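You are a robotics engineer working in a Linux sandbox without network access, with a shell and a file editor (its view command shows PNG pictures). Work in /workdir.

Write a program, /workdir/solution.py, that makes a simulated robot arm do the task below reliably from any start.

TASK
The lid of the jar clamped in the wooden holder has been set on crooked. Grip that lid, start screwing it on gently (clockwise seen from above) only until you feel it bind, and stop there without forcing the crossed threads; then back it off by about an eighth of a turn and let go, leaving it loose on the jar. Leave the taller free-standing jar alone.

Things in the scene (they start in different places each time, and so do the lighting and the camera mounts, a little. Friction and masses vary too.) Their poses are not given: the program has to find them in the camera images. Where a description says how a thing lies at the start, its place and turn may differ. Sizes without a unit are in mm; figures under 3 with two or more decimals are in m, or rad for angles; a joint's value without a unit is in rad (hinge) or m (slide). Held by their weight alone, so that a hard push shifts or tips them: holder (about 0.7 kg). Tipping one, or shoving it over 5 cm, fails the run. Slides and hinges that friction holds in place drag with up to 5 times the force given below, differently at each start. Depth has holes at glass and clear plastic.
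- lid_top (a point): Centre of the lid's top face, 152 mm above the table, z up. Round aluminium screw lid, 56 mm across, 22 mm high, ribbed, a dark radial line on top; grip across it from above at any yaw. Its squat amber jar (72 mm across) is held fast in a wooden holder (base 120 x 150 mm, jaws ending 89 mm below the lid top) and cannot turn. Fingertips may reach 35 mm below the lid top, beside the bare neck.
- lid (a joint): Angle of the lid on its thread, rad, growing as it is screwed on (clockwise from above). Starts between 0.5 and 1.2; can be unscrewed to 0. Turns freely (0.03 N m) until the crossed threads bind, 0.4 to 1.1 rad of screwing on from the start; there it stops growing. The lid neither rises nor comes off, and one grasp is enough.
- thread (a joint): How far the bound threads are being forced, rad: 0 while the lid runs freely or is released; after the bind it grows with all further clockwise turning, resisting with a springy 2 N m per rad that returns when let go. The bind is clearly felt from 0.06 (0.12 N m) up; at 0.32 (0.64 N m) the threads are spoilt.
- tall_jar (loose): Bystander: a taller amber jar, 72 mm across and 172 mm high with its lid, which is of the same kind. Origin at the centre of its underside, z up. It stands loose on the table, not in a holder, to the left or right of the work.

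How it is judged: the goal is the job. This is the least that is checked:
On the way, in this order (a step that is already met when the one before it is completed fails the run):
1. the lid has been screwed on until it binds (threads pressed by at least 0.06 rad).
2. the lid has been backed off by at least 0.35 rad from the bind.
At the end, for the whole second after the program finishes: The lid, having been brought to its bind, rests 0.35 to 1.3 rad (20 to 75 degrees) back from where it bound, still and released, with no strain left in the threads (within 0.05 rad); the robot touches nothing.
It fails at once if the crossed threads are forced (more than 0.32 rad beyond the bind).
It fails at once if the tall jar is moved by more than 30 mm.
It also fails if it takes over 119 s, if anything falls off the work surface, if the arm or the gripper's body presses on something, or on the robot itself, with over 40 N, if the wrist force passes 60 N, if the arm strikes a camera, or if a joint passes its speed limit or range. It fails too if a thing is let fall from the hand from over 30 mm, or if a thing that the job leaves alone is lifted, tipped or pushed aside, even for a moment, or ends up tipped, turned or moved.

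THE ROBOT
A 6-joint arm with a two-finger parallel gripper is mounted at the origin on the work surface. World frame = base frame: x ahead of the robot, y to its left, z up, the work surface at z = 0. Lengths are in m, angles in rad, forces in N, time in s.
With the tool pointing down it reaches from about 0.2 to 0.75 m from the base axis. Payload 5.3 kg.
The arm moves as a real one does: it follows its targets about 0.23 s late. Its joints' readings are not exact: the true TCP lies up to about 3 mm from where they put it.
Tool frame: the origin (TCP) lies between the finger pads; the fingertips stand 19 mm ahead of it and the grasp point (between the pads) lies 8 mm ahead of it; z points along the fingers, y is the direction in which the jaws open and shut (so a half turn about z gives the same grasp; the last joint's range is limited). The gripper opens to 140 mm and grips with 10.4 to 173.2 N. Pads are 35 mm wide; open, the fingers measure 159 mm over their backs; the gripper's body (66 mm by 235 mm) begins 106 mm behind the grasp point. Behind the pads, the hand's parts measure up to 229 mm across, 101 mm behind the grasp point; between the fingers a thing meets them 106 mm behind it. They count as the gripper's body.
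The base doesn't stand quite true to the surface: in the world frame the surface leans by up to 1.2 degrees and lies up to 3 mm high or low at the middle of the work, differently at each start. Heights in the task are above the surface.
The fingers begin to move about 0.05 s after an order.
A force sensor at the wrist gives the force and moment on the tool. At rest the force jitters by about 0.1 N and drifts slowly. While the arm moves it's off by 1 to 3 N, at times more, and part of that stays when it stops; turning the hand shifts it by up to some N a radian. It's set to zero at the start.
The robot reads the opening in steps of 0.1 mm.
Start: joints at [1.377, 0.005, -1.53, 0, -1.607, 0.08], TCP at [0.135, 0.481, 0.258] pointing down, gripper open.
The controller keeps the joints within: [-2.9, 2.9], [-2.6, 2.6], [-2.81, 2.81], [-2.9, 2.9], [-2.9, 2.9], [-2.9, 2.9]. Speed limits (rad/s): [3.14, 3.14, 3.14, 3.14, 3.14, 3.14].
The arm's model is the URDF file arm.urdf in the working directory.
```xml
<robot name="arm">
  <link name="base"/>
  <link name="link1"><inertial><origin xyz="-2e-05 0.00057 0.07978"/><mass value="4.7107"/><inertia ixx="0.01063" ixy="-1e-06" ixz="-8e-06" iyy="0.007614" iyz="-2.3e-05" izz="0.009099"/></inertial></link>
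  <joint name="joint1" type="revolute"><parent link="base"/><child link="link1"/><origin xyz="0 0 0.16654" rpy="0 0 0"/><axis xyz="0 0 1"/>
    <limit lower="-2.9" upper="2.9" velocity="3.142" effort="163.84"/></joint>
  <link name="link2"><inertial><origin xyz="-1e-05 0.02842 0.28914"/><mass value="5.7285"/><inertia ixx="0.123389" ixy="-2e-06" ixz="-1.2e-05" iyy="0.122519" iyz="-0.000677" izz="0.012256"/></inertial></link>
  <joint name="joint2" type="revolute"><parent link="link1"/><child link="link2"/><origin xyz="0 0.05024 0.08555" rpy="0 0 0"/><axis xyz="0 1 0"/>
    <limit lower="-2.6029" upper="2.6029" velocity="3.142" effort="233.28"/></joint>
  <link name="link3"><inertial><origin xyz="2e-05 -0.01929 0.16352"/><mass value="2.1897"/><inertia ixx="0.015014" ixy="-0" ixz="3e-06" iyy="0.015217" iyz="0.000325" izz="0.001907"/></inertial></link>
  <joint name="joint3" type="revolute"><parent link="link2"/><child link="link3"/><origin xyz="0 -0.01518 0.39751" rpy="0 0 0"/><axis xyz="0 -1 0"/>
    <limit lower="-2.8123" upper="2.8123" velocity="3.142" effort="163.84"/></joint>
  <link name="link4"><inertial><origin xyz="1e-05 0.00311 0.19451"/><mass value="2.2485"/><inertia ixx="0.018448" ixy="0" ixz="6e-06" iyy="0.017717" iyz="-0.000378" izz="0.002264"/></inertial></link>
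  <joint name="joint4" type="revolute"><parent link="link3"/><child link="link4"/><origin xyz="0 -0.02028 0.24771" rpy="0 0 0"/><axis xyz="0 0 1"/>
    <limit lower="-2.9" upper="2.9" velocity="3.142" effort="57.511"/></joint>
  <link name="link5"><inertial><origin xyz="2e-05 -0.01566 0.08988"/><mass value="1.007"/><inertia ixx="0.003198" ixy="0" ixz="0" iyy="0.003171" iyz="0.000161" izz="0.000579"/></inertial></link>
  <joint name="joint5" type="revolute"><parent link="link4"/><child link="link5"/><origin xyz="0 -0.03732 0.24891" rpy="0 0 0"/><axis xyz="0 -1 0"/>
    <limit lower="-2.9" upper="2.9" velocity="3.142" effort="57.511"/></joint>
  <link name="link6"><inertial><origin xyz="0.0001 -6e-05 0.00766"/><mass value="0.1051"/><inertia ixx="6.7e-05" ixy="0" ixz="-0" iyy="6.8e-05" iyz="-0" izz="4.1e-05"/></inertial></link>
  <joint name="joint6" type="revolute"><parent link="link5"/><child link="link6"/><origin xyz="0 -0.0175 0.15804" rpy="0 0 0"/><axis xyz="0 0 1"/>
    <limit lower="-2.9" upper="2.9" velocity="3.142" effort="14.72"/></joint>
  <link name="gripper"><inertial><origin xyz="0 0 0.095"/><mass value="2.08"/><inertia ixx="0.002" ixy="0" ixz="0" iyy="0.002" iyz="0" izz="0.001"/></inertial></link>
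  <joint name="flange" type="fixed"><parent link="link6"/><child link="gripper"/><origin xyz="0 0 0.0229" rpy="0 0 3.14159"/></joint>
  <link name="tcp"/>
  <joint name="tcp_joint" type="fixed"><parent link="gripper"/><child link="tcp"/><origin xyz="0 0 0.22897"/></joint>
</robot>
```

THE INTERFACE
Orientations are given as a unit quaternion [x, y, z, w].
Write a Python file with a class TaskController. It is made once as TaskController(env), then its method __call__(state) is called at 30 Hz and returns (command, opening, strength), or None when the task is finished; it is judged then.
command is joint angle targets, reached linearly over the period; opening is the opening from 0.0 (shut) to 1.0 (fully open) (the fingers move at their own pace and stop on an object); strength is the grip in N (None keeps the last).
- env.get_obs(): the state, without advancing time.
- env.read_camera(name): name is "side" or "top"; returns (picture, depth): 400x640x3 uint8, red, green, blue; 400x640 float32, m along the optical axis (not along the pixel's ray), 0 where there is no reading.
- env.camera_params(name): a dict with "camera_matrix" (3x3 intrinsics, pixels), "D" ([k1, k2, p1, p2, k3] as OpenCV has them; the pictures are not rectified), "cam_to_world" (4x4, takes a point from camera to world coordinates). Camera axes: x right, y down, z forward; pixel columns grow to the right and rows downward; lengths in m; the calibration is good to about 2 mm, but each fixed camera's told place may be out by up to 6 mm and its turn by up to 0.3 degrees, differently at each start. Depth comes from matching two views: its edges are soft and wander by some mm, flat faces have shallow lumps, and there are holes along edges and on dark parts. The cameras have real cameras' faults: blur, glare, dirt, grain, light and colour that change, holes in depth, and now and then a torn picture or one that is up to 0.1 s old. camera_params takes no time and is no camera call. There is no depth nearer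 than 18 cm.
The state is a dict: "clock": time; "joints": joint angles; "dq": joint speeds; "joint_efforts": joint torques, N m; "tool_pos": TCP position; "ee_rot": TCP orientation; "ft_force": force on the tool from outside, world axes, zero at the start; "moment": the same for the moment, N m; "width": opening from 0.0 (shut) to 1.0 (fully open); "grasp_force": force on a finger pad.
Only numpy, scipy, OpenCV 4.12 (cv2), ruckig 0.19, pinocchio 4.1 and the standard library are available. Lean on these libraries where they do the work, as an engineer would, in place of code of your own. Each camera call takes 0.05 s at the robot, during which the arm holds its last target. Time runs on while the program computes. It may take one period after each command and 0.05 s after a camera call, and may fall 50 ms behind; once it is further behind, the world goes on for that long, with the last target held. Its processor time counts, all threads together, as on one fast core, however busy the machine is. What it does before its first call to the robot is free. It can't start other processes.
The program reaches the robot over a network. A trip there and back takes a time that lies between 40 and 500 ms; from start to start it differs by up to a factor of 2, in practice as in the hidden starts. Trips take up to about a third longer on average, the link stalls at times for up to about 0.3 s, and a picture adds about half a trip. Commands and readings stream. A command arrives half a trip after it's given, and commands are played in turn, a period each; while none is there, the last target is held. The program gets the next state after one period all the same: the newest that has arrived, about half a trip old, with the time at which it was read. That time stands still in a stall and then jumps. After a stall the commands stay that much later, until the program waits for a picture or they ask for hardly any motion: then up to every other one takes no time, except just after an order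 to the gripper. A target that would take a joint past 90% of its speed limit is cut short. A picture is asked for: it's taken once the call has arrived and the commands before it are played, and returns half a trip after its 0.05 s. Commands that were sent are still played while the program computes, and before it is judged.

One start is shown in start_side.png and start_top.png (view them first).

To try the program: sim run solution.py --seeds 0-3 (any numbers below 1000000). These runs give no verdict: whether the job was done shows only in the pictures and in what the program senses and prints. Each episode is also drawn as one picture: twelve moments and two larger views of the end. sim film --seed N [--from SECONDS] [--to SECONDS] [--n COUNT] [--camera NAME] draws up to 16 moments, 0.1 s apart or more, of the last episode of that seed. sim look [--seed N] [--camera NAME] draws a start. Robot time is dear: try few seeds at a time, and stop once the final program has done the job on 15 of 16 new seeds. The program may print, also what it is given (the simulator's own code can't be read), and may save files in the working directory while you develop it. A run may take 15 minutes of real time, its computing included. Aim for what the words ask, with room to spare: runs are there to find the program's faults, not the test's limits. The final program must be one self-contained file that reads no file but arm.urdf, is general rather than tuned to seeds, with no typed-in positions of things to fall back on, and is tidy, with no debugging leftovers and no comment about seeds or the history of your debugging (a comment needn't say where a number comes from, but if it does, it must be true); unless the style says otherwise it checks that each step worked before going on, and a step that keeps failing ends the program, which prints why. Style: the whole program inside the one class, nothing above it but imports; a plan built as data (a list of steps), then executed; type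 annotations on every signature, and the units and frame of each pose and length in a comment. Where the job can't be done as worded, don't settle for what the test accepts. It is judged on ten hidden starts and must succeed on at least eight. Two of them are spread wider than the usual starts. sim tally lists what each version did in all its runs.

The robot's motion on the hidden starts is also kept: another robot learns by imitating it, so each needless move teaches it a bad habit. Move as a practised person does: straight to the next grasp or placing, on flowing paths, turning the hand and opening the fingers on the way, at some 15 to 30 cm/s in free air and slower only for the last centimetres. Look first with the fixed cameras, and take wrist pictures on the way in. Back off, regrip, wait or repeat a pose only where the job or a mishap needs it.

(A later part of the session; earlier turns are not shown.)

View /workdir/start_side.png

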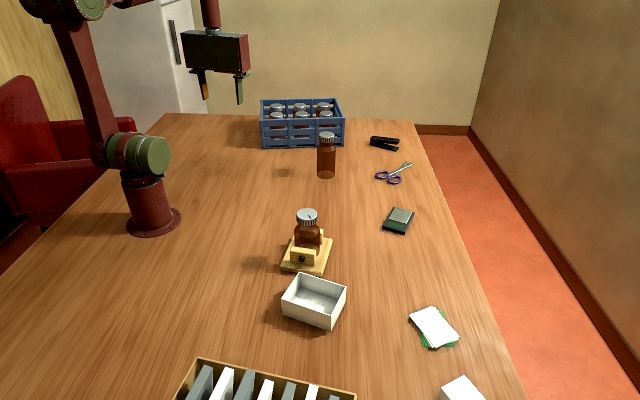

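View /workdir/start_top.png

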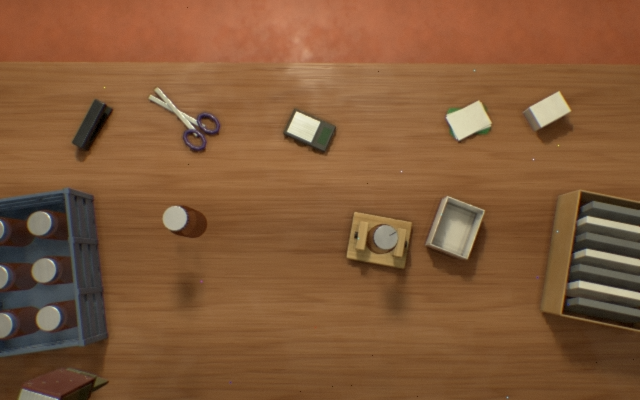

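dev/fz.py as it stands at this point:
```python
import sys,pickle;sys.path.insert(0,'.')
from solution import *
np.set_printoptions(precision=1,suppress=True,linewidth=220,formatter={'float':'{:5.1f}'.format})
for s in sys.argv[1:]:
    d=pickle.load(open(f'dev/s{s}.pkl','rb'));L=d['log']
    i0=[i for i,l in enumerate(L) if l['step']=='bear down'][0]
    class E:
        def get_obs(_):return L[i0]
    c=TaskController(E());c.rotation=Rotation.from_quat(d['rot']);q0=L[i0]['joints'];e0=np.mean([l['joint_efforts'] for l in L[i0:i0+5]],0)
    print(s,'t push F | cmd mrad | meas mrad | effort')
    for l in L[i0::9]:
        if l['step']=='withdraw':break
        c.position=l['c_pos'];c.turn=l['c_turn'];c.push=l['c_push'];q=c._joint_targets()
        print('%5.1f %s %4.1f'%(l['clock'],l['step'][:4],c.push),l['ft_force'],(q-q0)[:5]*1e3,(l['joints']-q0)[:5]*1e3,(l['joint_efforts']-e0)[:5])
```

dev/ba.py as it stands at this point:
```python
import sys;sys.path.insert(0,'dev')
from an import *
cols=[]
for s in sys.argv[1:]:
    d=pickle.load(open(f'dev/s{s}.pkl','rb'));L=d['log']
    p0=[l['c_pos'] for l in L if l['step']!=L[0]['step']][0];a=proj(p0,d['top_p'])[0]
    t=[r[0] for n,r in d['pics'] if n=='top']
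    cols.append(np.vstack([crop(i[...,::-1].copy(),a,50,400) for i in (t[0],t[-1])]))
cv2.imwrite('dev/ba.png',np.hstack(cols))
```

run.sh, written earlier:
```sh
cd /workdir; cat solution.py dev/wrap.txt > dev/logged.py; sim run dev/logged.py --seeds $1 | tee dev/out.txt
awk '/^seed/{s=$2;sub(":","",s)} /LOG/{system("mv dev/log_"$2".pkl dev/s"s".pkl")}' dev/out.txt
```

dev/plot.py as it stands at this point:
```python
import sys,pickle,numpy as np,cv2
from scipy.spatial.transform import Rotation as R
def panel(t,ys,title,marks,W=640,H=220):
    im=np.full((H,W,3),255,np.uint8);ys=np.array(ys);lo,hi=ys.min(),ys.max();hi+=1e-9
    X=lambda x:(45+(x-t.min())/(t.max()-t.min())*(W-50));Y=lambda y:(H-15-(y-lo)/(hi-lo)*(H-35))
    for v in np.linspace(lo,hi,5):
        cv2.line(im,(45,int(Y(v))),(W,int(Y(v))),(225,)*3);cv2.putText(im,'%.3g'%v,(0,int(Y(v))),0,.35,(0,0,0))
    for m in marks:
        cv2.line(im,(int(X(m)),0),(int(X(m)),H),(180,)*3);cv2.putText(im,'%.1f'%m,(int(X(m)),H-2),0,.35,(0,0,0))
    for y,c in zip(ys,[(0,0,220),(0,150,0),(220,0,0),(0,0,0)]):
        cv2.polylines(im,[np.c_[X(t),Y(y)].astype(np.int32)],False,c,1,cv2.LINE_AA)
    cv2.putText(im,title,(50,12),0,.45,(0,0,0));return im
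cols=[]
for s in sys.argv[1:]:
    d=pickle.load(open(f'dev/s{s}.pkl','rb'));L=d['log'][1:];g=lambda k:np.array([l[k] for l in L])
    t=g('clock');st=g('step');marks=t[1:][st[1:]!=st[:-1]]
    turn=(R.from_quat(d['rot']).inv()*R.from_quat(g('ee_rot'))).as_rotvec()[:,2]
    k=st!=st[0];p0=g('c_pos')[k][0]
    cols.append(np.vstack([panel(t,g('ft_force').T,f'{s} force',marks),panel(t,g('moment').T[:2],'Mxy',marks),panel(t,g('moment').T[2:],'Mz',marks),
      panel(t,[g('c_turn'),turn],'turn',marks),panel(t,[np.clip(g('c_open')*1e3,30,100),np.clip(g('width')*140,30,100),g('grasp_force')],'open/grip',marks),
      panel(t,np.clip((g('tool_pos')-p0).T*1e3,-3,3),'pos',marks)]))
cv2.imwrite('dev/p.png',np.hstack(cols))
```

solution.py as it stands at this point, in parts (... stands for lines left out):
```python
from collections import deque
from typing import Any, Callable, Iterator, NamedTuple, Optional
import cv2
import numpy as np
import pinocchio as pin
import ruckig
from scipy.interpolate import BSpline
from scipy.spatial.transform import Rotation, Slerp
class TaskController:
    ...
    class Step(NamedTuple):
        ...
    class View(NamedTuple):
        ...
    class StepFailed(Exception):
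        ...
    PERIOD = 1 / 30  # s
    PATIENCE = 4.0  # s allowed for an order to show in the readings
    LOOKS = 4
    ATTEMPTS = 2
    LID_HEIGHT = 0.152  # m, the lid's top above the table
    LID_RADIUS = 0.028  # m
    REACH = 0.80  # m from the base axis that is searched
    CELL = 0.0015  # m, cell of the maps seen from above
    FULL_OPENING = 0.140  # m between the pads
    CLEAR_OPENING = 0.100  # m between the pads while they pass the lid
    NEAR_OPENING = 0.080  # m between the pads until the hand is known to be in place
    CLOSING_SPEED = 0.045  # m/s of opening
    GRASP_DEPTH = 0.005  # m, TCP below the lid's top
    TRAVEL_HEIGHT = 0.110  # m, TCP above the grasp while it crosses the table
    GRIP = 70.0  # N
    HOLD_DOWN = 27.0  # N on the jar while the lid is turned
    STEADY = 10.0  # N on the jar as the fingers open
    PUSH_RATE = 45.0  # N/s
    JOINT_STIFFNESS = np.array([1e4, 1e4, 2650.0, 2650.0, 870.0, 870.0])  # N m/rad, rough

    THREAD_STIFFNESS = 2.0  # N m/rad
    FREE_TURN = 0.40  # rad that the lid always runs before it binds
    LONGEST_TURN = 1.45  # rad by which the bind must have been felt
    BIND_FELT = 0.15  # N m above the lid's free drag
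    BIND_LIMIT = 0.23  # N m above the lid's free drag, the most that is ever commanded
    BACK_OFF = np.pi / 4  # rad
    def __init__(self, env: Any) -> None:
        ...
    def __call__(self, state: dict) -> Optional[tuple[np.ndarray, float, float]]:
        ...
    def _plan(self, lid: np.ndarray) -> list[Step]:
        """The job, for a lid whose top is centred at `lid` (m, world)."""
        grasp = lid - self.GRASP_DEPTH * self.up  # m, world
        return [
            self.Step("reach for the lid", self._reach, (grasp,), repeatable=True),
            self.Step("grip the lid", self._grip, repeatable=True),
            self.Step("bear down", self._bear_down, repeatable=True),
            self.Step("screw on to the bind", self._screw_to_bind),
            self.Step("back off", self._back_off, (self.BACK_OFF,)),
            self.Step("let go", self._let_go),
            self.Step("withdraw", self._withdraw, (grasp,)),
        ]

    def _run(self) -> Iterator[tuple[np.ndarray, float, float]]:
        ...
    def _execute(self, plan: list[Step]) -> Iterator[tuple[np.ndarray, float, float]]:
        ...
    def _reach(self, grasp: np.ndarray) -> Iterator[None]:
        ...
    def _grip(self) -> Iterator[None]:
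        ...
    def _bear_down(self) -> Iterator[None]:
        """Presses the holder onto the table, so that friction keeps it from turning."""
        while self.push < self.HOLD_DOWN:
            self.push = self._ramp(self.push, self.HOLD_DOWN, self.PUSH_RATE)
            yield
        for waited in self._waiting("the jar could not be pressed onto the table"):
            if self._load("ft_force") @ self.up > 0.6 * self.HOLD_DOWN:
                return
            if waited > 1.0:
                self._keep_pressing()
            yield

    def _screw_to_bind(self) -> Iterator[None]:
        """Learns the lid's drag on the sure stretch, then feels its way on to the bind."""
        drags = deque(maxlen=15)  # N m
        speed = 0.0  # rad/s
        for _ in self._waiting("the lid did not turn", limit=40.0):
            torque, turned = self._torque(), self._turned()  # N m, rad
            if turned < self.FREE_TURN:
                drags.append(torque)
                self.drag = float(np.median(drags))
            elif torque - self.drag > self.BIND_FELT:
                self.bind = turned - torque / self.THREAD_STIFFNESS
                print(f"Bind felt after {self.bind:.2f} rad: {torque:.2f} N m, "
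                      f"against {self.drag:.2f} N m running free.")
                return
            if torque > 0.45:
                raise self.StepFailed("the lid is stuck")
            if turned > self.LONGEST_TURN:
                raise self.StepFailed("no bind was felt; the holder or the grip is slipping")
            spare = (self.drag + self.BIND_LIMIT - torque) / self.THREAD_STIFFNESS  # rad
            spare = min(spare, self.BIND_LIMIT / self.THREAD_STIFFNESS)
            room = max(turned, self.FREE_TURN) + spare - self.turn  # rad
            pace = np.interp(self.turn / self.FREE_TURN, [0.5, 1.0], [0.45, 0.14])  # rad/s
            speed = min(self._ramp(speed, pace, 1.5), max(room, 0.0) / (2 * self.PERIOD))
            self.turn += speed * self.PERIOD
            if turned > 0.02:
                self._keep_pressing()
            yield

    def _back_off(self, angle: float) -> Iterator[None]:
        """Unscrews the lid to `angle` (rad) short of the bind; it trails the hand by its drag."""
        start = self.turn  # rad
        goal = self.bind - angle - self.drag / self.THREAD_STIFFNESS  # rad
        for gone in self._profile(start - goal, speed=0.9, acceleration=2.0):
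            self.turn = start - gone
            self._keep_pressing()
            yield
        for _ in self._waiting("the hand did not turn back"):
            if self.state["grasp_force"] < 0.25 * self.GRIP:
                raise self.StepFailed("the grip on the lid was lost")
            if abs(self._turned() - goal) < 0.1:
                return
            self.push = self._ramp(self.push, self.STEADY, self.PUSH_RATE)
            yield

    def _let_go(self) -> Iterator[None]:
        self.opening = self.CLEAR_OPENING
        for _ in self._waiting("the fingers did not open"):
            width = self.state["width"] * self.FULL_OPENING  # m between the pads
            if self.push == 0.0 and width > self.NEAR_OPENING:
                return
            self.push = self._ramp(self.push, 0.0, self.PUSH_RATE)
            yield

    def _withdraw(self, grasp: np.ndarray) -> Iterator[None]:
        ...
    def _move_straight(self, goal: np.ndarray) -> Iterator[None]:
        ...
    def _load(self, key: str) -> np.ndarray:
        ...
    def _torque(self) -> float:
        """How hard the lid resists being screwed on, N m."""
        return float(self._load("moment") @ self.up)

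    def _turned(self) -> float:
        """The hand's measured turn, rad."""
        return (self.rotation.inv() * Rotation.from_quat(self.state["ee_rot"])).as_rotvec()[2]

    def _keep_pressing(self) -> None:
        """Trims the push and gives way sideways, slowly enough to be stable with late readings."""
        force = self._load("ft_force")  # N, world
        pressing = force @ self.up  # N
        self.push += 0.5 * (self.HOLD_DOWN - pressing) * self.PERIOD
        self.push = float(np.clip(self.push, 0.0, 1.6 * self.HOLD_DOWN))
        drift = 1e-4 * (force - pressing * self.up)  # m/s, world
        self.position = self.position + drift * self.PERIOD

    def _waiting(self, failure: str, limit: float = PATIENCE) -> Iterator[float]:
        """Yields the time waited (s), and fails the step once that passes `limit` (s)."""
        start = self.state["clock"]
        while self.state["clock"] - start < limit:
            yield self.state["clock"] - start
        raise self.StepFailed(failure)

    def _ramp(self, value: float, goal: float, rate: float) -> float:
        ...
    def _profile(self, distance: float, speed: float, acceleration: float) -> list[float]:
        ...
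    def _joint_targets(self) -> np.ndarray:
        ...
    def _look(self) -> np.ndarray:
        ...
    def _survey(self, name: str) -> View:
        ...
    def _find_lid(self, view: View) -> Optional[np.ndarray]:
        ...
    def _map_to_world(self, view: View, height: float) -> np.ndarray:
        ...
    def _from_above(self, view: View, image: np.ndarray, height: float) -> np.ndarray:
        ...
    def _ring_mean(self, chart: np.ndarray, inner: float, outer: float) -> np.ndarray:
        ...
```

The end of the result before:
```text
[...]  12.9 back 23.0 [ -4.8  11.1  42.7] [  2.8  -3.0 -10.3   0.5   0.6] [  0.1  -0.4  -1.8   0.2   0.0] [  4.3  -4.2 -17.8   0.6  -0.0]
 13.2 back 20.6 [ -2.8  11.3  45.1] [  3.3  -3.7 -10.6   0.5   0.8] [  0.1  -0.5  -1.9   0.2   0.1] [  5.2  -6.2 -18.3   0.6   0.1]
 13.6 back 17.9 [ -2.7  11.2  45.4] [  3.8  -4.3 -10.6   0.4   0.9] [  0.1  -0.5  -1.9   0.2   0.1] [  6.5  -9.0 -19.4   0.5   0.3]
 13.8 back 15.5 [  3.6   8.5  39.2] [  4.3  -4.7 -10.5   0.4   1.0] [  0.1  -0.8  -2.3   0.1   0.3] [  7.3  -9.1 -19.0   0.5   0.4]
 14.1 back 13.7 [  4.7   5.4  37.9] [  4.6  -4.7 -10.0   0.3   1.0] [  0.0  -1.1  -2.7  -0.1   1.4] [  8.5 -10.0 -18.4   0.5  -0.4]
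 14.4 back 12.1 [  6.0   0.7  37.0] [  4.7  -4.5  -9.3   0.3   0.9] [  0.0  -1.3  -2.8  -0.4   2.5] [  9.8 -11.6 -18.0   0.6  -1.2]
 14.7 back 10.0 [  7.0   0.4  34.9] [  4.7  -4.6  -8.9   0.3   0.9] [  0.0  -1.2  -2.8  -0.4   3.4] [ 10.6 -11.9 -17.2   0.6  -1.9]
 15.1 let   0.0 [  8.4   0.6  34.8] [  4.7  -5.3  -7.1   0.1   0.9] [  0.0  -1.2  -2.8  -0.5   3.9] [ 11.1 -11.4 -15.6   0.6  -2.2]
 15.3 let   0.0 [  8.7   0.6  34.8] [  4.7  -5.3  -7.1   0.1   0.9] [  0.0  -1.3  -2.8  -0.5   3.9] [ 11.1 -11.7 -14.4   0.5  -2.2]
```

```bash
cd /workdir; python3 - <<'E'
s=open('solution.py').read()
a=s.index("    def _keep_pressing");b=s.index("    def _waiting")
s=s[:a]+'''    def _trim_push(self, wanted: float) -> None:
        """Pushes harder while the jar gets under `wanted` (N), and eases off an overload.

        Nothing is corrected in between: friction in the joints would make that hunt.
        """
        force = self._load("ft_force")  # N, world
        if np.linalg.norm(force) > self.OVERLOAD:
            self.push = self._ramp(self.push, -self.HOLD_DOWN, self.PUSH_RATE)
        elif force @ self.up < wanted:
            rate = self.PUSH_RATE if self.push < self.HOLD_DOWN else 6.0  # N/s
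            self.push = self._ramp(self.push, 1.5 * self.HOLD_DOWN, rate)

'''+s[b:]
s=s.replace('''    HOLD_DOWN = 27.0  # N on the jar while the lid is turned
    STEADY = 10.0  # N on the jar as the fingers open
''','''    HOLD_DOWN = 28.0  # N of push while screwing on; friction in the joints takes a part of it
    STEADY = 16.0  # N of push while backing off
    PRESSED = 16.0  # N measured on the jar, the least for screwing on
    OVERLOAD = 38.0  # N measured at the wrist
''')
s=s.replace("@ self.up > 0.6 * self.HOLD_DOWN:","@ self.up > self.PRESSED:")
s=s.replace('''            if waited > 1.0:
                self._keep_pressing()''','''            if waited > 1.0:
                self._trim_push(self.PRESSED)''')
s=s.replace('''            if turned > 0.02:
                self._keep_pressing()
''','''            binding = turned > self.FREE_TURN and torque - self.drag > self.BIND_FELT / 3
            self._trim_push(self.HOLD_DOWN if binding else self.PRESSED)
''')
s=s.replace('''            self.turn = start - gone
            self._keep_pressing()
''','''            self.turn = start - gone
            if gone > 0.05 and self.push > self.STEADY:
                self.push = self._ramp(self.push, self.STEADY, self.PUSH_RATE)
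            self._trim_push(0.0)
''')
s=s.replace('''            self.push = self._ramp(self.push, self.STEADY, self.PUSH_RATE)
            yield''','''            self.push = self._ramp(self.push, 0.0, self.PUSH_RATE)
            yield''')
open('solution.py','w').write(s)
E
cat > dev/score.py <<'E'
import sys;sys.path[:0]=['.','dev']
from solution import *
import pickle
from scipy import ndimage as ni,optimize as op
for s in sys.argv[1:]:
    d=pickle.load(open(f'dev/s{s}.pkl','rb'));L=d['log'][1:];g=lambda k:np.array([l[k] for l in L]);st=g('step')
    tops=[r for n,r in d['pics'] if n=='top'];res=[]
    for pic in(tops[-2],tops[-1]):
        class E:
            get_obs=lambda _:L[0];read_camera=lambda _,n:pic;camera_params=lambda _,n:d['top_p']
        c=TaskController(E());v=c._survey('top')
        if res:v=v._replace(table=res[0][4])
        lid=c._find_lid(v)
        if lid is None: print(s,'lid not found');break
        gr=v.picture.astype(float).mean(2);cx,cy=lid[0]/c.CELL,(lid[1]+c.REACH)/c.CELL
        m=c._from_above(v,gr,.152);a=np.arange(0,2*np.pi,.01);r=np.linspace(.011,.022,12)[:,None]/c.CELL
        ang=a[np.argmin(ni.gaussian_filter1d(ni.map_coordinates(m,[cy+r*np.sin(a),cx+r*np.cos(a)],order=1).mean(0),6,mode='wrap'))]
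        tall=v.points[(abs(v.height-.171)<.008)&(abs(v.points[...,1])<.48)&(v.points[...,0]>.3)]
        res.append((lid,ang,c._from_above(v,gr,.02),(cx,cy),v.table,np.median(tall,0)))
    if len(res)<2:continue
    cx,cy=res[0][3];Y,X=np.mgrid[-70:71,-70:71];k=(np.hypot(X,Y)>42)&(np.hypot(X,Y)<70);X,Y=X[k],Y[k]
    A,B=[ni.gaussian_filter(r[2],1.2) for r in res];a0=ni.map_coordinates(A,[cy+Y,cx+X],order=1)
    f=lambda p:-np.corrcoef(a0,ni.map_coordinates(B,[cy+p[1]+X*np.sin(p[2]/50)+Y*np.cos(p[2]/50),cx+p[0]+X*np.cos(p[2]/50)-Y*np.sin(p[2]/50)],order=1))[0,1]
    p=op.minimize(f,[0,0,0],method='Powell').x;hold=-p[2]/50
    lidcw=-((res[1][1]-res[0][1]+np.pi)%(2*np.pi)-np.pi)
    R=Rotation.from_quat(d['rot']);up=-R.apply([0,0,1]);i=np.argmax(st=='grip the lid');m=ni.uniform_filter1d((g('moment')-g('moment')[i:i+10].mean(0))@up,3)
    turn=(R.inv()*Rotation.from_quat(g('ee_rot'))).as_rotvec()[:,2]
    j=np.argmax((m>d['drag']+.08)&(turn>.4));onset=turn[j]-m[j]/2
    F=g('ft_force');sc=st=='screw on to the bind';t=np.argmax(g('grasp_force')>.3)
    print(f"{s}: t {d['tend']:.1f} xy {res[0][0][:2].round(2)} drag {d['drag']:.2f} peakM {m.max():.2f} rise {m.max()-d['drag']:.2f} bind {onset:.2f} back(cam) {onset-(lidcw-hold):.2f} holder {np.degrees(hold):.1f}deg {np.hypot(*p[:2])*1.5:.1f}mm tall {np.linalg.norm((res[0][5]-res[1][5])[:2])*1e3:.0f}mm Fz {F[sc,2].min():.0f}-{F[:,2].max():.0f} mu {(np.hypot(F[sc,0],F[sc,1])/(F[sc,2]+6.8)).max():.2f} jawoff {(g('width')[t]*140-55)/2:.1f} endF {np.linalg.norm(F[-10:].mean(0)):.1f} looks {len(tops)-1}")
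E
bash dev/run.sh 3-7 | grep -v drawn; python3 dev/score.py 3 4 5 6 7; python3 dev/plot.py 3 4 5
```

View /workdir/dev/p.png

```text
seed 3: ran (23.29 s, 0.18 s of it while the program computed)
  peaks (forces smoothed over 0.04 s; joint_speed as a share of its limit): {'wrist_N': 34.4, 'joint_speed': 0.41}
  printed:
    Bind felt after 0.65 rad: 0.31 N m, against 0.16 N m running free.
    Done: the lid is loose on the jar and the hand is clear.
    LOG 14066
seed 4: ran (21.53 s, 0.14 s of it while the program computed)
  peaks (forces smoothed over 0.04 s; joint_speed as a share of its limit): {'wrist_N': 28.98, 'joint_speed': 0.43}
  printed:
    Bind felt after 0.45 rad: 0.20 N m, against 0.05 N m running free.
    Done: the lid is loose on the jar and the hand is clear.
    LOG 39595
seed 5: ran (22.01 s, 0.12 s of it while the program computed)
  peaks (forces smoothed over 0.04 s; joint_speed as a share of its limit): {'wrist_N': 31.84, 'joint_speed': 0.28}
  printed:
    Bind felt after 0.77 rad: 0.23 N m, against 0.08 N m running free.
    Done: the lid is loose on the jar and the hand is clear.
    LOG 95213
seed 6: ran (26.27 s, 0.17 s of it while the program computed)
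  peaks (forces smoothed over 0.04 s; joint_speed as a share of its limit): {'wrist_N': 30.34, 'joint_speed': 0.37}
  printed:
    Bind felt after 0.95 rad: 0.24 N m, against 0.08 N m running free.
    Done: the lid is loose on the jar and the hand is clear.
    LOG 35190
seed 7: ran (21.36 s, 0.16 s of it while the program computed)
  peaks (forces smoothed over 0.04 s; joint_speed as a share of its limit): {'wrist_N': 42.83, 'joint_speed': 0.34}
  printed:
    Bind felt after 0.54 rad: 0.25 N m, against 0.10 N m running free.
    Done: the lid is loose on the jar and the hand is clear.
    LOG 70069
5 run
3: t 18.7 xy [ 0.62 -0.1 ] drag 0.16 peakM 0.37 rise 0.22 bind 0.65 back(cam) 0.78 holder 0.1deg 0.6mm tall 2mm Fz 18-33 mu 0.29 jawoff 0.2 endF 0.9 looks 1
4: t 16.9 xy [ 0.65 -0.08] drag 0.05 peakM 0.26 rise 0.22 bind 0.45 back(cam) 0.68 holder 0.4deg 4.1mm tall 2mm Fz 18-29 mu 0.31 jawoff 4.7 endF 1.4 looks 1
5: t 17.5 xy [0.54 0.15] drag 0.08 peakM 0.30 rise 0.22 bind 0.76 back(cam) 0.79 holder 0.2deg 1.2mm tall 2mm Fz 18-31 mu 0.24 jawoff 1.8 endF 1.5 looks 1
6: t 21.4 xy [ 0.48 -0.11] drag 0.08 peakM 0.31 rise 0.22 bind 0.94 back(cam) 0.89 holder -0.0deg 0.7mm tall 2mm Fz 19-29 mu 0.27 jawoff 0.8 endF 0.8 looks 1
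7: t 16.8 xy [0.49 0.1 ] drag 0.10 peakM 0.30 rise 0.21 bind 0.53 back(cam) 0.76 holder 0.1deg 2.4mm tall 4mm Fz 17-40 mu 0.37 jawoff 2.0 endF 1.2 looks 1
```

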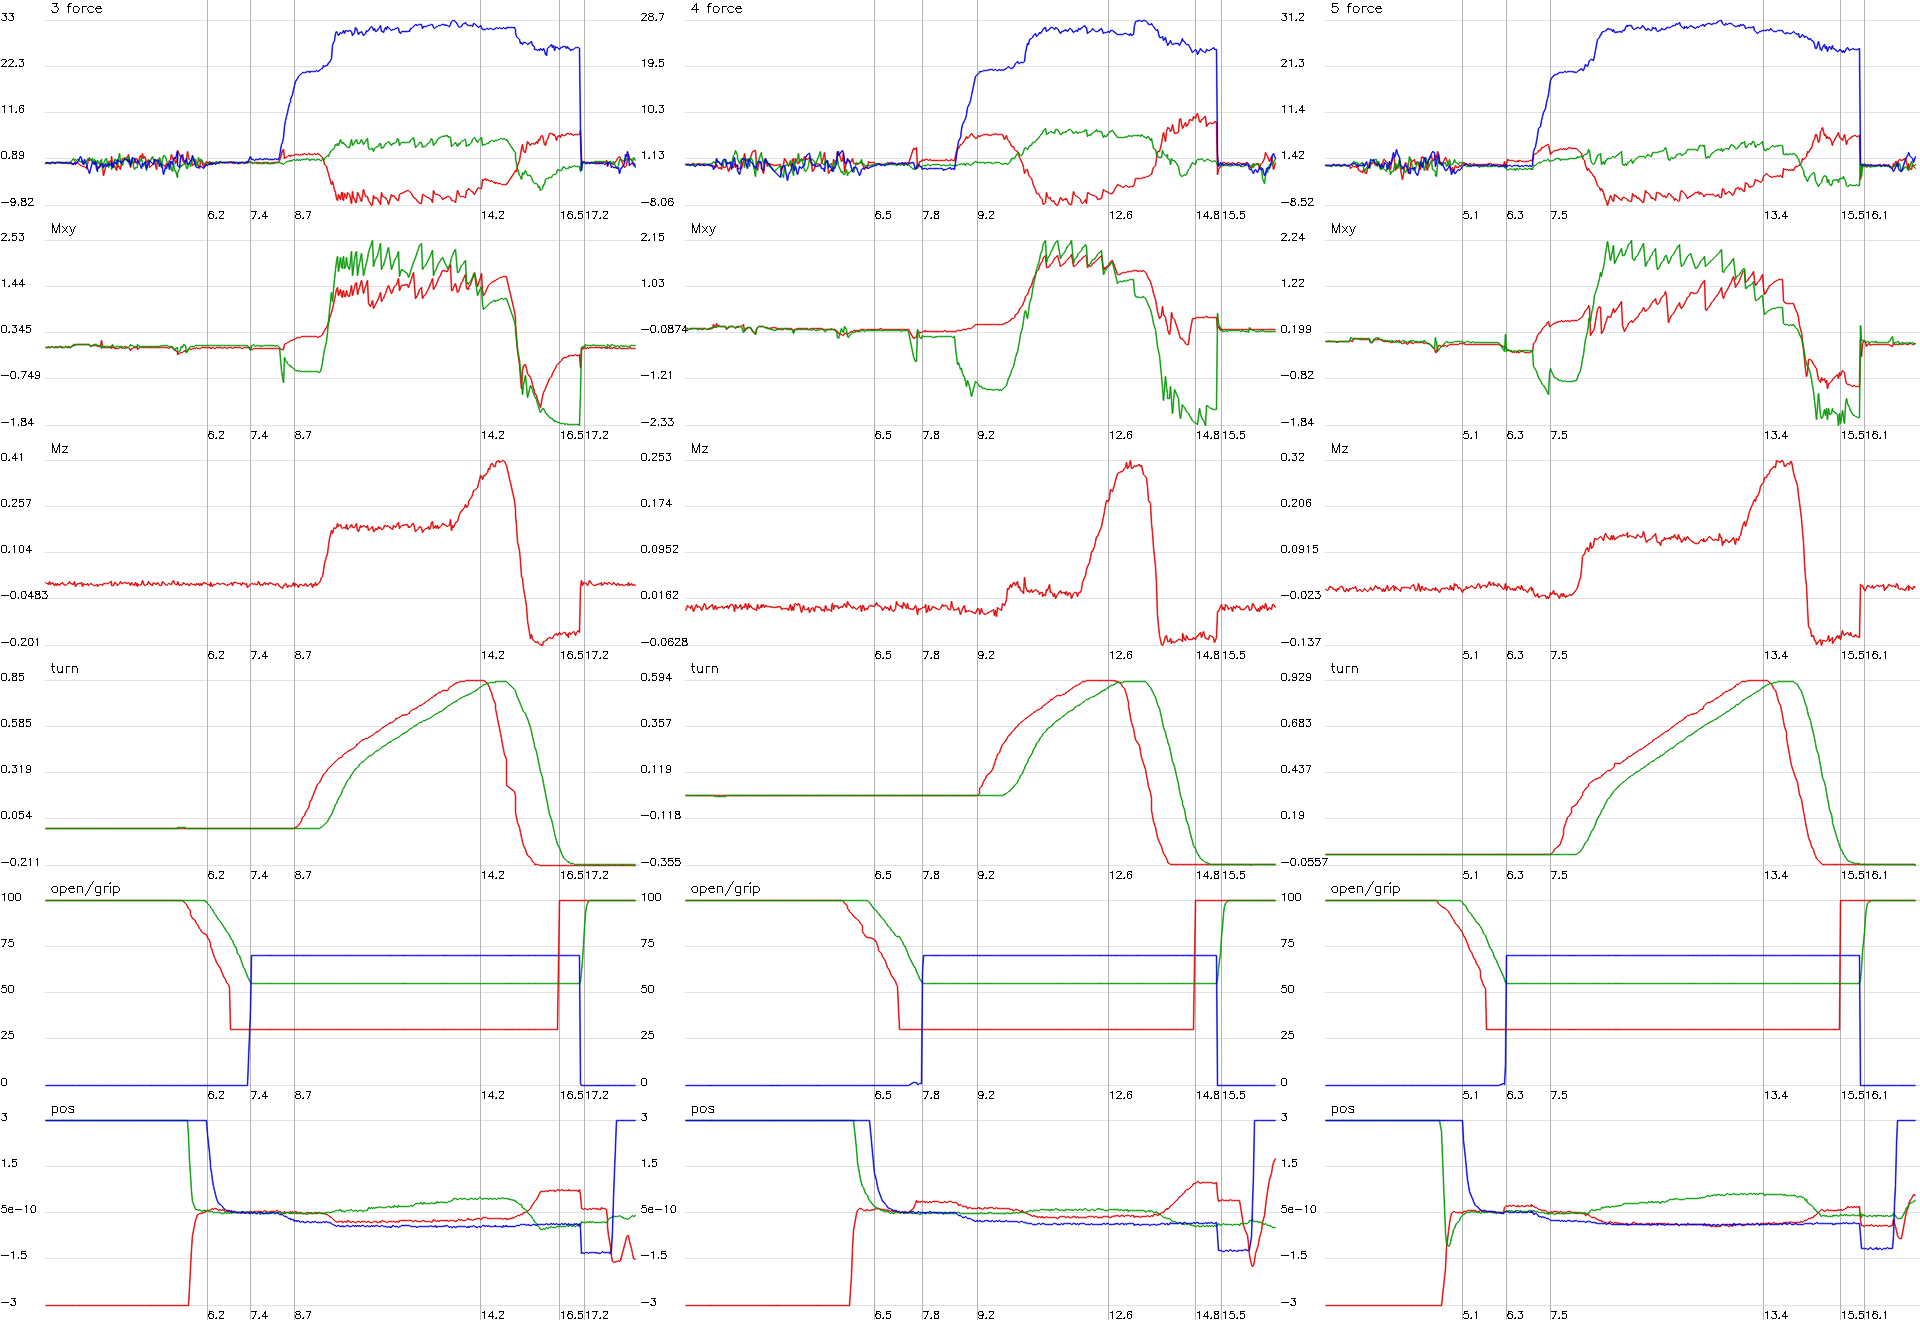

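```bash
cd /workdir; python3 dev/fz.py 7; python3 - <<'E'
s=open('dev/score.py').read()
s=s.replace("        ang=a[","""        b=ni.gaussian_filter(c._from_above(v,v.picture[...,2],.152),.7);ri=lambda p,R:ni.map_coordinates(b,[p[1]+R*np.sin(a),p[0]+R*np.cos(a)],order=1)
        cx,cy=op.minimize(lambda p:-np.tanh((ri(p,17.3)-ri(p,20))/60).mean(),[cx,cy],method='Nelder-Mead',options=dict(initial_simplex=[[cx,cy],[cx+.5,cy],[cx,cy+.5]])).x
        ang=a[""")
open('dev/score.py','w').write(s)
E
python3 dev/score.py 3 4 5 6 7; python3 dev/ba.py 4 6 7
```

View /workdir/dev/ba.png

```text
7 t push F | cmd mrad | meas mrad | effort
  6.7 bear  1.5 [  1.5   0.3   0.3] [  0.3   0.0  -0.3   0.0  -0.8] [  0.0   0.0   0.0   0.0   0.0] [ -0.0  -0.0  -0.0   0.0   0.0]
  7.1 bear 15.0 [  0.9   0.2  -0.0] [  0.3   0.7  -2.8   0.3  -0.8] [ -0.0  -0.0  -0.0   0.0  -0.0] [ -0.0   0.0   0.0   0.0   0.0]
  7.3 bear 28.0 [  0.8   0.2   0.1] [  0.3   1.3  -5.2   0.6  -0.8] [  0.0  -0.0  -0.0  -0.0  -0.1] [  0.0   0.0  -0.0  -0.1  -0.1]
  7.7 bear 28.0 [  3.6   1.1   5.2] [  0.3   1.3  -5.2   0.6  -0.8] [ -0.0  -0.1  -0.2  -0.1   0.0] [  0.6   2.1  -4.0   0.2  -0.5]
  8.0 bear 28.0 [  3.5   1.7  15.0] [  0.3   1.3  -5.2   0.6  -0.8] [ -0.0  -0.1  -0.6  -0.0   0.3] [  0.6   4.3  -8.4   0.4  -0.9]
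  8.3 scre 28.0 [  3.6   1.8  19.9] [  0.3   1.3  -5.2   0.6  -0.8] [  0.0  -0.2  -0.8  -0.1   0.5] [  0.6   5.3 -10.7   0.5  -1.0]
  8.6 scre 28.0 [  3.8   1.8  20.4] [  0.3   1.3  -5.2   0.6  -0.8] [ -0.0  -0.2  -0.8  -0.1   0.6] [  0.7   5.3 -10.9   0.6  -1.0]
  8.8 scre 28.0 [  1.7   2.5  21.1] [  0.3   1.3  -5.2   0.6  -0.8] [  0.0  -0.2  -0.8  -0.0   0.5] [  0.6   5.3 -10.9   0.5  -1.0]
  9.2 scre 28.0 [ -6.6   2.8  29.1] [  0.3   1.3  -5.2   0.6  -0.8] [  0.0  -0.3  -1.0   0.4   0.2] [  0.6   5.3 -10.3  -0.1  -1.1]
  9.5 scre 26.5 [-13.7   1.0  36.9] [  0.3   1.3  -4.9   0.5  -0.8] [  0.0  -0.2  -1.2   1.1   0.0] [  0.6   5.3 -10.0  -0.3  -1.1]
  9.8 scre 13.0 [-14.0   2.1  37.2] [  0.3   0.6  -2.4   0.3  -0.8] [  0.0  -0.3  -1.2   1.5  -0.0] [  0.7   5.4 -10.0  -0.6  -1.0]
 10.1 scre -0.5 [-14.3   3.8  37.5] [  0.3  -0.1   0.0  -0.0  -0.8] [  0.1  -0.3  -1.2   1.6  -0.0] [  0.6   5.3 -10.0  -0.6  -1.1]
 10.4 scre -14.0 [-13.3   2.3  38.2] [  0.2  -0.7   2.5  -0.3  -0.8] [  0.1  -0.3  -1.2   1.8   0.0] [  0.7   3.6  -6.1  -0.9  -1.1]
 10.6 scre -27.5 [-16.1   4.6  39.6] [  0.2  -1.4   5.0  -0.6  -0.8] [  0.1  -0.3  -1.2   1.9  -0.0] [  0.7   1.8  -1.6  -1.1  -1.1]
 10.9 scre -28.0 [-14.3   6.1  38.6] [  0.2  -1.4   5.1  -0.6  -0.8] [  0.1  -0.3  -1.2   2.0   0.0] [  0.6  -0.4   4.2  -1.3  -1.1]
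 11.3 scre -28.0 [-10.9   2.0  31.6] [  0.2  -1.4   5.1  -0.6  -0.8] [  0.0  -0.3  -0.9   2.1   0.1] [  0.6  -3.0   9.5  -1.8  -1.1]
 11.4 scre -28.0 [-12.3   2.8  30.0] [  0.2  -1.4   5.1  -0.6  -0.8] [  0.0  -0.3  -0.9   2.1   0.1] [  0.6  -3.5  11.3  -1.9  -1.0]
 11.9 scre -25.0 [ -8.1   3.9  26.0] [  0.2  -1.3   4.5  -0.5  -0.8] [  0.0  -0.2  -0.7   2.1   0.2] [  0.6  -3.9  12.3  -2.0  -1.1]
 12.2 scre -11.5 [ -7.6   4.3  23.5] [  0.2  -0.6   2.1  -0.2  -0.8] [  0.0  -0.2  -0.6   2.2   0.2] [  0.6  -4.0  12.6  -2.0  -1.0]
 12.4 back  0.5 [ -6.0   4.2  23.0] [  0.3  -0.0  -0.1   0.0  -0.8] [  0.1  -0.2  -0.6   2.2   0.3] [  0.6  -4.0  12.6  -2.0  -1.1]
 12.8 back  0.5 [ -5.2   4.8  22.6] [  0.3  -0.0  -0.1   0.0  -0.8] [  0.0  -0.2  -0.6   2.2   0.3] [  0.6  -2.8   9.8  -2.0  -1.1]
 13.1 back  0.5 [ -3.7   3.7  22.3] [  0.3  -0.0  -0.1   0.0  -0.8] [  0.0  -0.2  -0.6   2.1   0.4] [  0.6  -0.3   3.6  -1.7  -1.0]
 13.3 back  0.5 [ -3.8   3.9  22.2] [  0.3  -0.0  -0.1   0.0  -0.8] [  0.1  -0.2  -0.6   2.1   0.3] [  0.6   0.6   0.7  -1.6  -1.0]
 13.7 back  0.5 [  2.9  -4.6  19.0] [  0.3  -0.0  -0.1   0.0  -0.8] [ -0.1  -0.2  -0.6   1.7   0.5] [  0.6   0.7   0.3  -1.6  -1.0]
 14.0 back  0.5 [  6.7  -4.5  17.1] [  0.3  -0.0  -0.1   0.0  -0.8] [ -1.0  -0.2  -0.5   1.7   1.1] [  2.9   0.8   0.3  -1.6  -1.4]
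 14.3 back  0.0 [  5.7  -4.1  18.1] [  0.3  -0.0  -0.1  -0.0  -0.8] [ -1.0  -0.2  -0.5   1.7   1.1] [  2.8   0.7   0.3  -1.6  -1.4]
 14.5 back  0.0 [  7.1  -1.5  16.9] [  0.3  -0.0  -0.1  -0.0  -0.8] [ -1.0  -0.2  -0.5   1.8   1.1] [  2.8   0.8   0.3  -1.5  -1.5]
 14.9 let   0.0 [  7.6  -0.2  18.1] [  0.3  -0.0  -0.1  -0.0  -0.8] [ -1.0  -0.2  -0.5   1.8   1.1] [  2.8   0.8   0.3  -1.6  -1.4]
 15.2 let   0.0 [  7.1  -0.1  17.5] [  0.3  -0.0  -0.1  -0.0  -0.8] [ -1.0  -0.2  -0.6   1.8   1.2] [  2.8   0.7   0.5  -1.5  -1.4]
3: t 18.7 xy [ 0.62 -0.1 ] drag 0.16 peakM 0.37 rise 0.22 bind 0.65 back(cam) 0.79 holder 0.1deg 0.6mm tall 2mm Fz 18-33 mu 0.29 jawoff 0.2 endF 0.9 looks 1
4: t 16.9 xy [ 0.65 -0.08] drag 0.05 peakM 0.26 rise 0.22 bind 0.45 back(cam) 0.78 holder 0.3deg 4.1mm tall 2mm Fz 18-29 mu 0.31 jawoff 4.7 endF 1.4 looks 1
5: t 17.5 xy [0.54 0.15] drag 0.08 peakM 0.30 rise 0.22 bind 0.76 back(cam) 0.77 holder 0.2deg 1.2mm tall 2mm Fz 18-31 mu 0.24 jawoff 1.8 endF 1.5 looks 1
6: t 21.4 xy [ 0.48 -0.11] drag 0.08 peakM 0.31 rise 0.22 bind 0.94 back(cam) 0.80 holder -0.0deg 0.7mm tall 2mm Fz 19-29 mu 0.27 jawoff 0.8 endF 0.8 looks 1
7: t 16.8 xy [0.49 0.1 ] drag 0.10 peakM 0.30 rise 0.21 bind 0.53 back(cam) 0.81 holder 0.1deg 2.4mm tall 4mm Fz 17-40 mu 0.37 jawoff 2.0 endF 1.2 looks 1
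```

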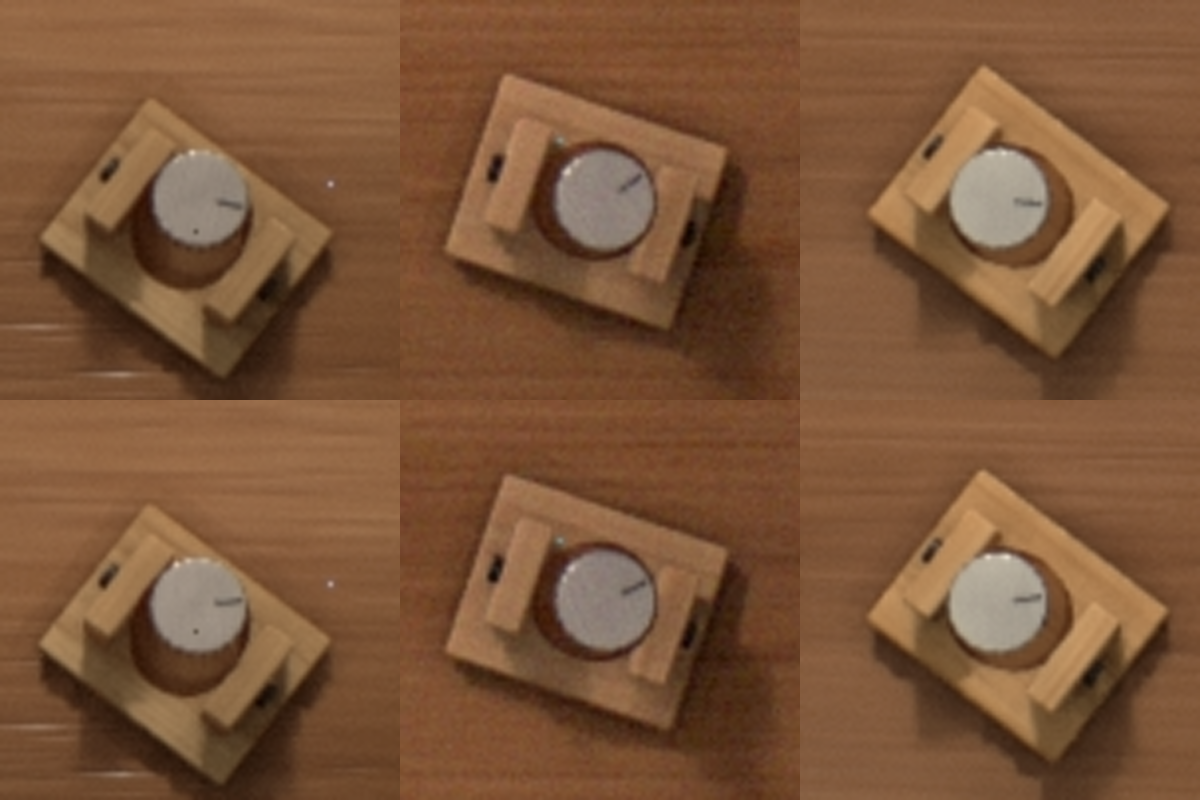

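```bash
cd /workdir; python3 - <<'E'
s=open('solution.py').read()
s=s.replace('''            binding = turned > self.FREE_TURN and torque - self.drag > self.BIND_FELT / 3
            self._trim_push(self.HOLD_DOWN if binding else self.PRESSED)
''','''            if turned < self.FREE_TURN / 2:
                # The side load of an off-centre grasp builds up now and adds to the pressure.
                self.push = self._ramp(self.push, self.EASY_PUSH, self.PUSH_RATE)
            else:
                binding = torque - self.drag > self.BIND_FELT / 3
                self._trim_push(self.PRESS_BINDING if binding else self.PRESS_TURNING)
''')
a=s.index("    HOLD_DOWN = ");b=s.index("    OVERLOAD = ")
s=s[:a]+'''    FULL_PUSH = 28.0  # N commanded to bear down; friction in the joints takes a part of it
    EASY_PUSH = 16.0  # N commanded to keep bearing down; the same friction now helps
    PRESS_START = 16.0  # N measured on the jar, the least before turning
    PRESS_TURNING = 21.0  # N measured on the jar, the least while the lid runs free
    PRESS_BINDING = 27.0  # N measured on the jar, the least once the lid resists
'''+s[b:]
s=s.replace("self.HOLD_DOWN","self.FULL_PUSH").replace("self.STEADY","self.EASY_PUSH").replace("self.PRESSED","self.PRESS_START")
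open('solution.py','w').write(s)
E
bash dev/run.sh 7-12 | grep -E "seed .*ran|peaks|Step|Giv"; bash dev/run.sh 1 | grep -E "seed .*ran|peaks|Step|Giv"; python3 dev/score.py 1 7 8 9 10 11 12; python3 dev/plot.py 1 7 8
cat solution.py - > dev/miss.py <<'E'

_B=TaskController
class TaskController(_B):
    n=0
    def _look(s):
        s.n+=1
        return super()._look()+(np.array([0.015,0.06,0]) if s.n==1 else 0)
E
sim run dev/miss.py --seeds 5
```

View /workdir/dev/p.png

```text
seed 7: ran (21.12 s, 0.16 s of it while the program computed)
  peaks (forces smoothed over 0.04 s; joint_speed as a share of its limit): {'wrist_N': 33.17, 'joint_speed': 0.34}
seed 8: ran (24.56 s, 0.17 s of it while the program computed)
  peaks (forces smoothed over 0.04 s; joint_speed as a share of its limit): {'wrist_N': 27.08, 'joint_speed': 0.32}
seed 9: ran (23.53 s, 0.14 s of it while the program computed)
  peaks (forces smoothed over 0.04 s; joint_speed as a share of its limit): {'wrist_N': 27.08, 'joint_speed': 0.35}
seed 10: ran (23.74 s, 0.17 s of it while the program computed)
  peaks (forces smoothed over 0.04 s; joint_speed as a share of its limit): {'wrist_N': 30.1, 'joint_speed': 0.41}
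seed 11: ran (25.67 s, 0.17 s of it while the program computed)
  peaks (forces smoothed over 0.04 s; joint_speed as a share of its limit): {'wrist_N': 26.37, 'joint_speed': 0.34}
seed 12: ran (22.11 s, 0.15 s of it while the program computed)
  peaks (forces smoothed over 0.04 s; joint_speed as a share of its limit): {'wrist_N': 24.38, 'joint_speed': 0.33}
seed 1: ran (23.63 s, 0.15 s of it while the program computed)
  peaks (forces smoothed over 0.04 s; joint_speed as a share of its limit): {'wrist_N': 43.64, 'joint_speed': 0.29}
1: t 19.0 xy [0.56 0.21] drag 0.11 peakM 0.33 rise 0.22 bind 0.81 back(cam) 0.80 holder 0.6deg 3.1mm tall 1mm Fz 18-43 mu 0.27 jawoff 2.7 endF 0.4 looks 1
7: t 16.6 xy [0.49 0.1 ] drag 0.09 peakM 0.30 rise 0.22 bind 0.53 back(cam) 0.79 holder 0.1deg 2.3mm tall 2mm Fz 17-31 mu 0.36 jawoff 2.0 endF 0.4 looks 1
8: t 19.7 xy [0.46 0.06] drag 0.16 peakM 0.36 rise 0.20 bind 0.71 back(cam) 0.78 holder 0.1deg 2.6mm tall 2mm Fz 18-27 mu 0.35 jawoff 1.0 endF 2.0 looks 1
9: t 18.6 xy [0.68 0.08] drag 0.12 peakM 0.34 rise 0.22 bind 0.60 back(cam) 0.78 holder 0.0deg 0.7mm tall 1mm Fz 18-28 mu 0.13 jawoff 1.1 endF 0.8 looks 1
10: t 18.8 xy [ 0.7  -0.11] drag 0.05 peakM 0.27 rise 0.22 bind 0.57 back(cam) 0.75 holder 0.0deg 0.9mm tall 1mm Fz 17-30 mu 0.26 jawoff 1.4 endF 1.7 looks 1
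11: t 20.9 xy [ 0.52 -0.  ] drag 0.15 peakM 0.36 rise 0.21 bind 0.75 back(cam) 0.77 holder 0.6deg 4.8mm tall 3mm Fz 19-25 mu 0.32 jawoff 4.3 endF 0.8 looks 1
12: t 17.4 xy [0.63 0.19] drag 0.12 peakM 0.34 rise 0.22 bind 0.45 back(cam) 0.79 holder -0.0deg 3.3mm tall 2mm Fz 18-24 mu 0.28 jawoff 3.2 endF 0.3 looks 1
seed 5: ran (33.74 s, 0.27 s of it while the program computed)
  peaks (forces smoothed over 0.04 s; joint_speed as a share of its limit): {'wrist_N': 27.75, 'joint_speed': 0.29}
  printed:
    Step 'grip the lid' failed: the fingers did not close on anything.
    Bind felt after 0.77 rad: 0.24 N m, against 0.09 N m running free.
    Done: the lid is loose on the jar and the hand is clear.
seed 5 drawn, picture: /workdir/pics/film_29_5.png
1 run
```

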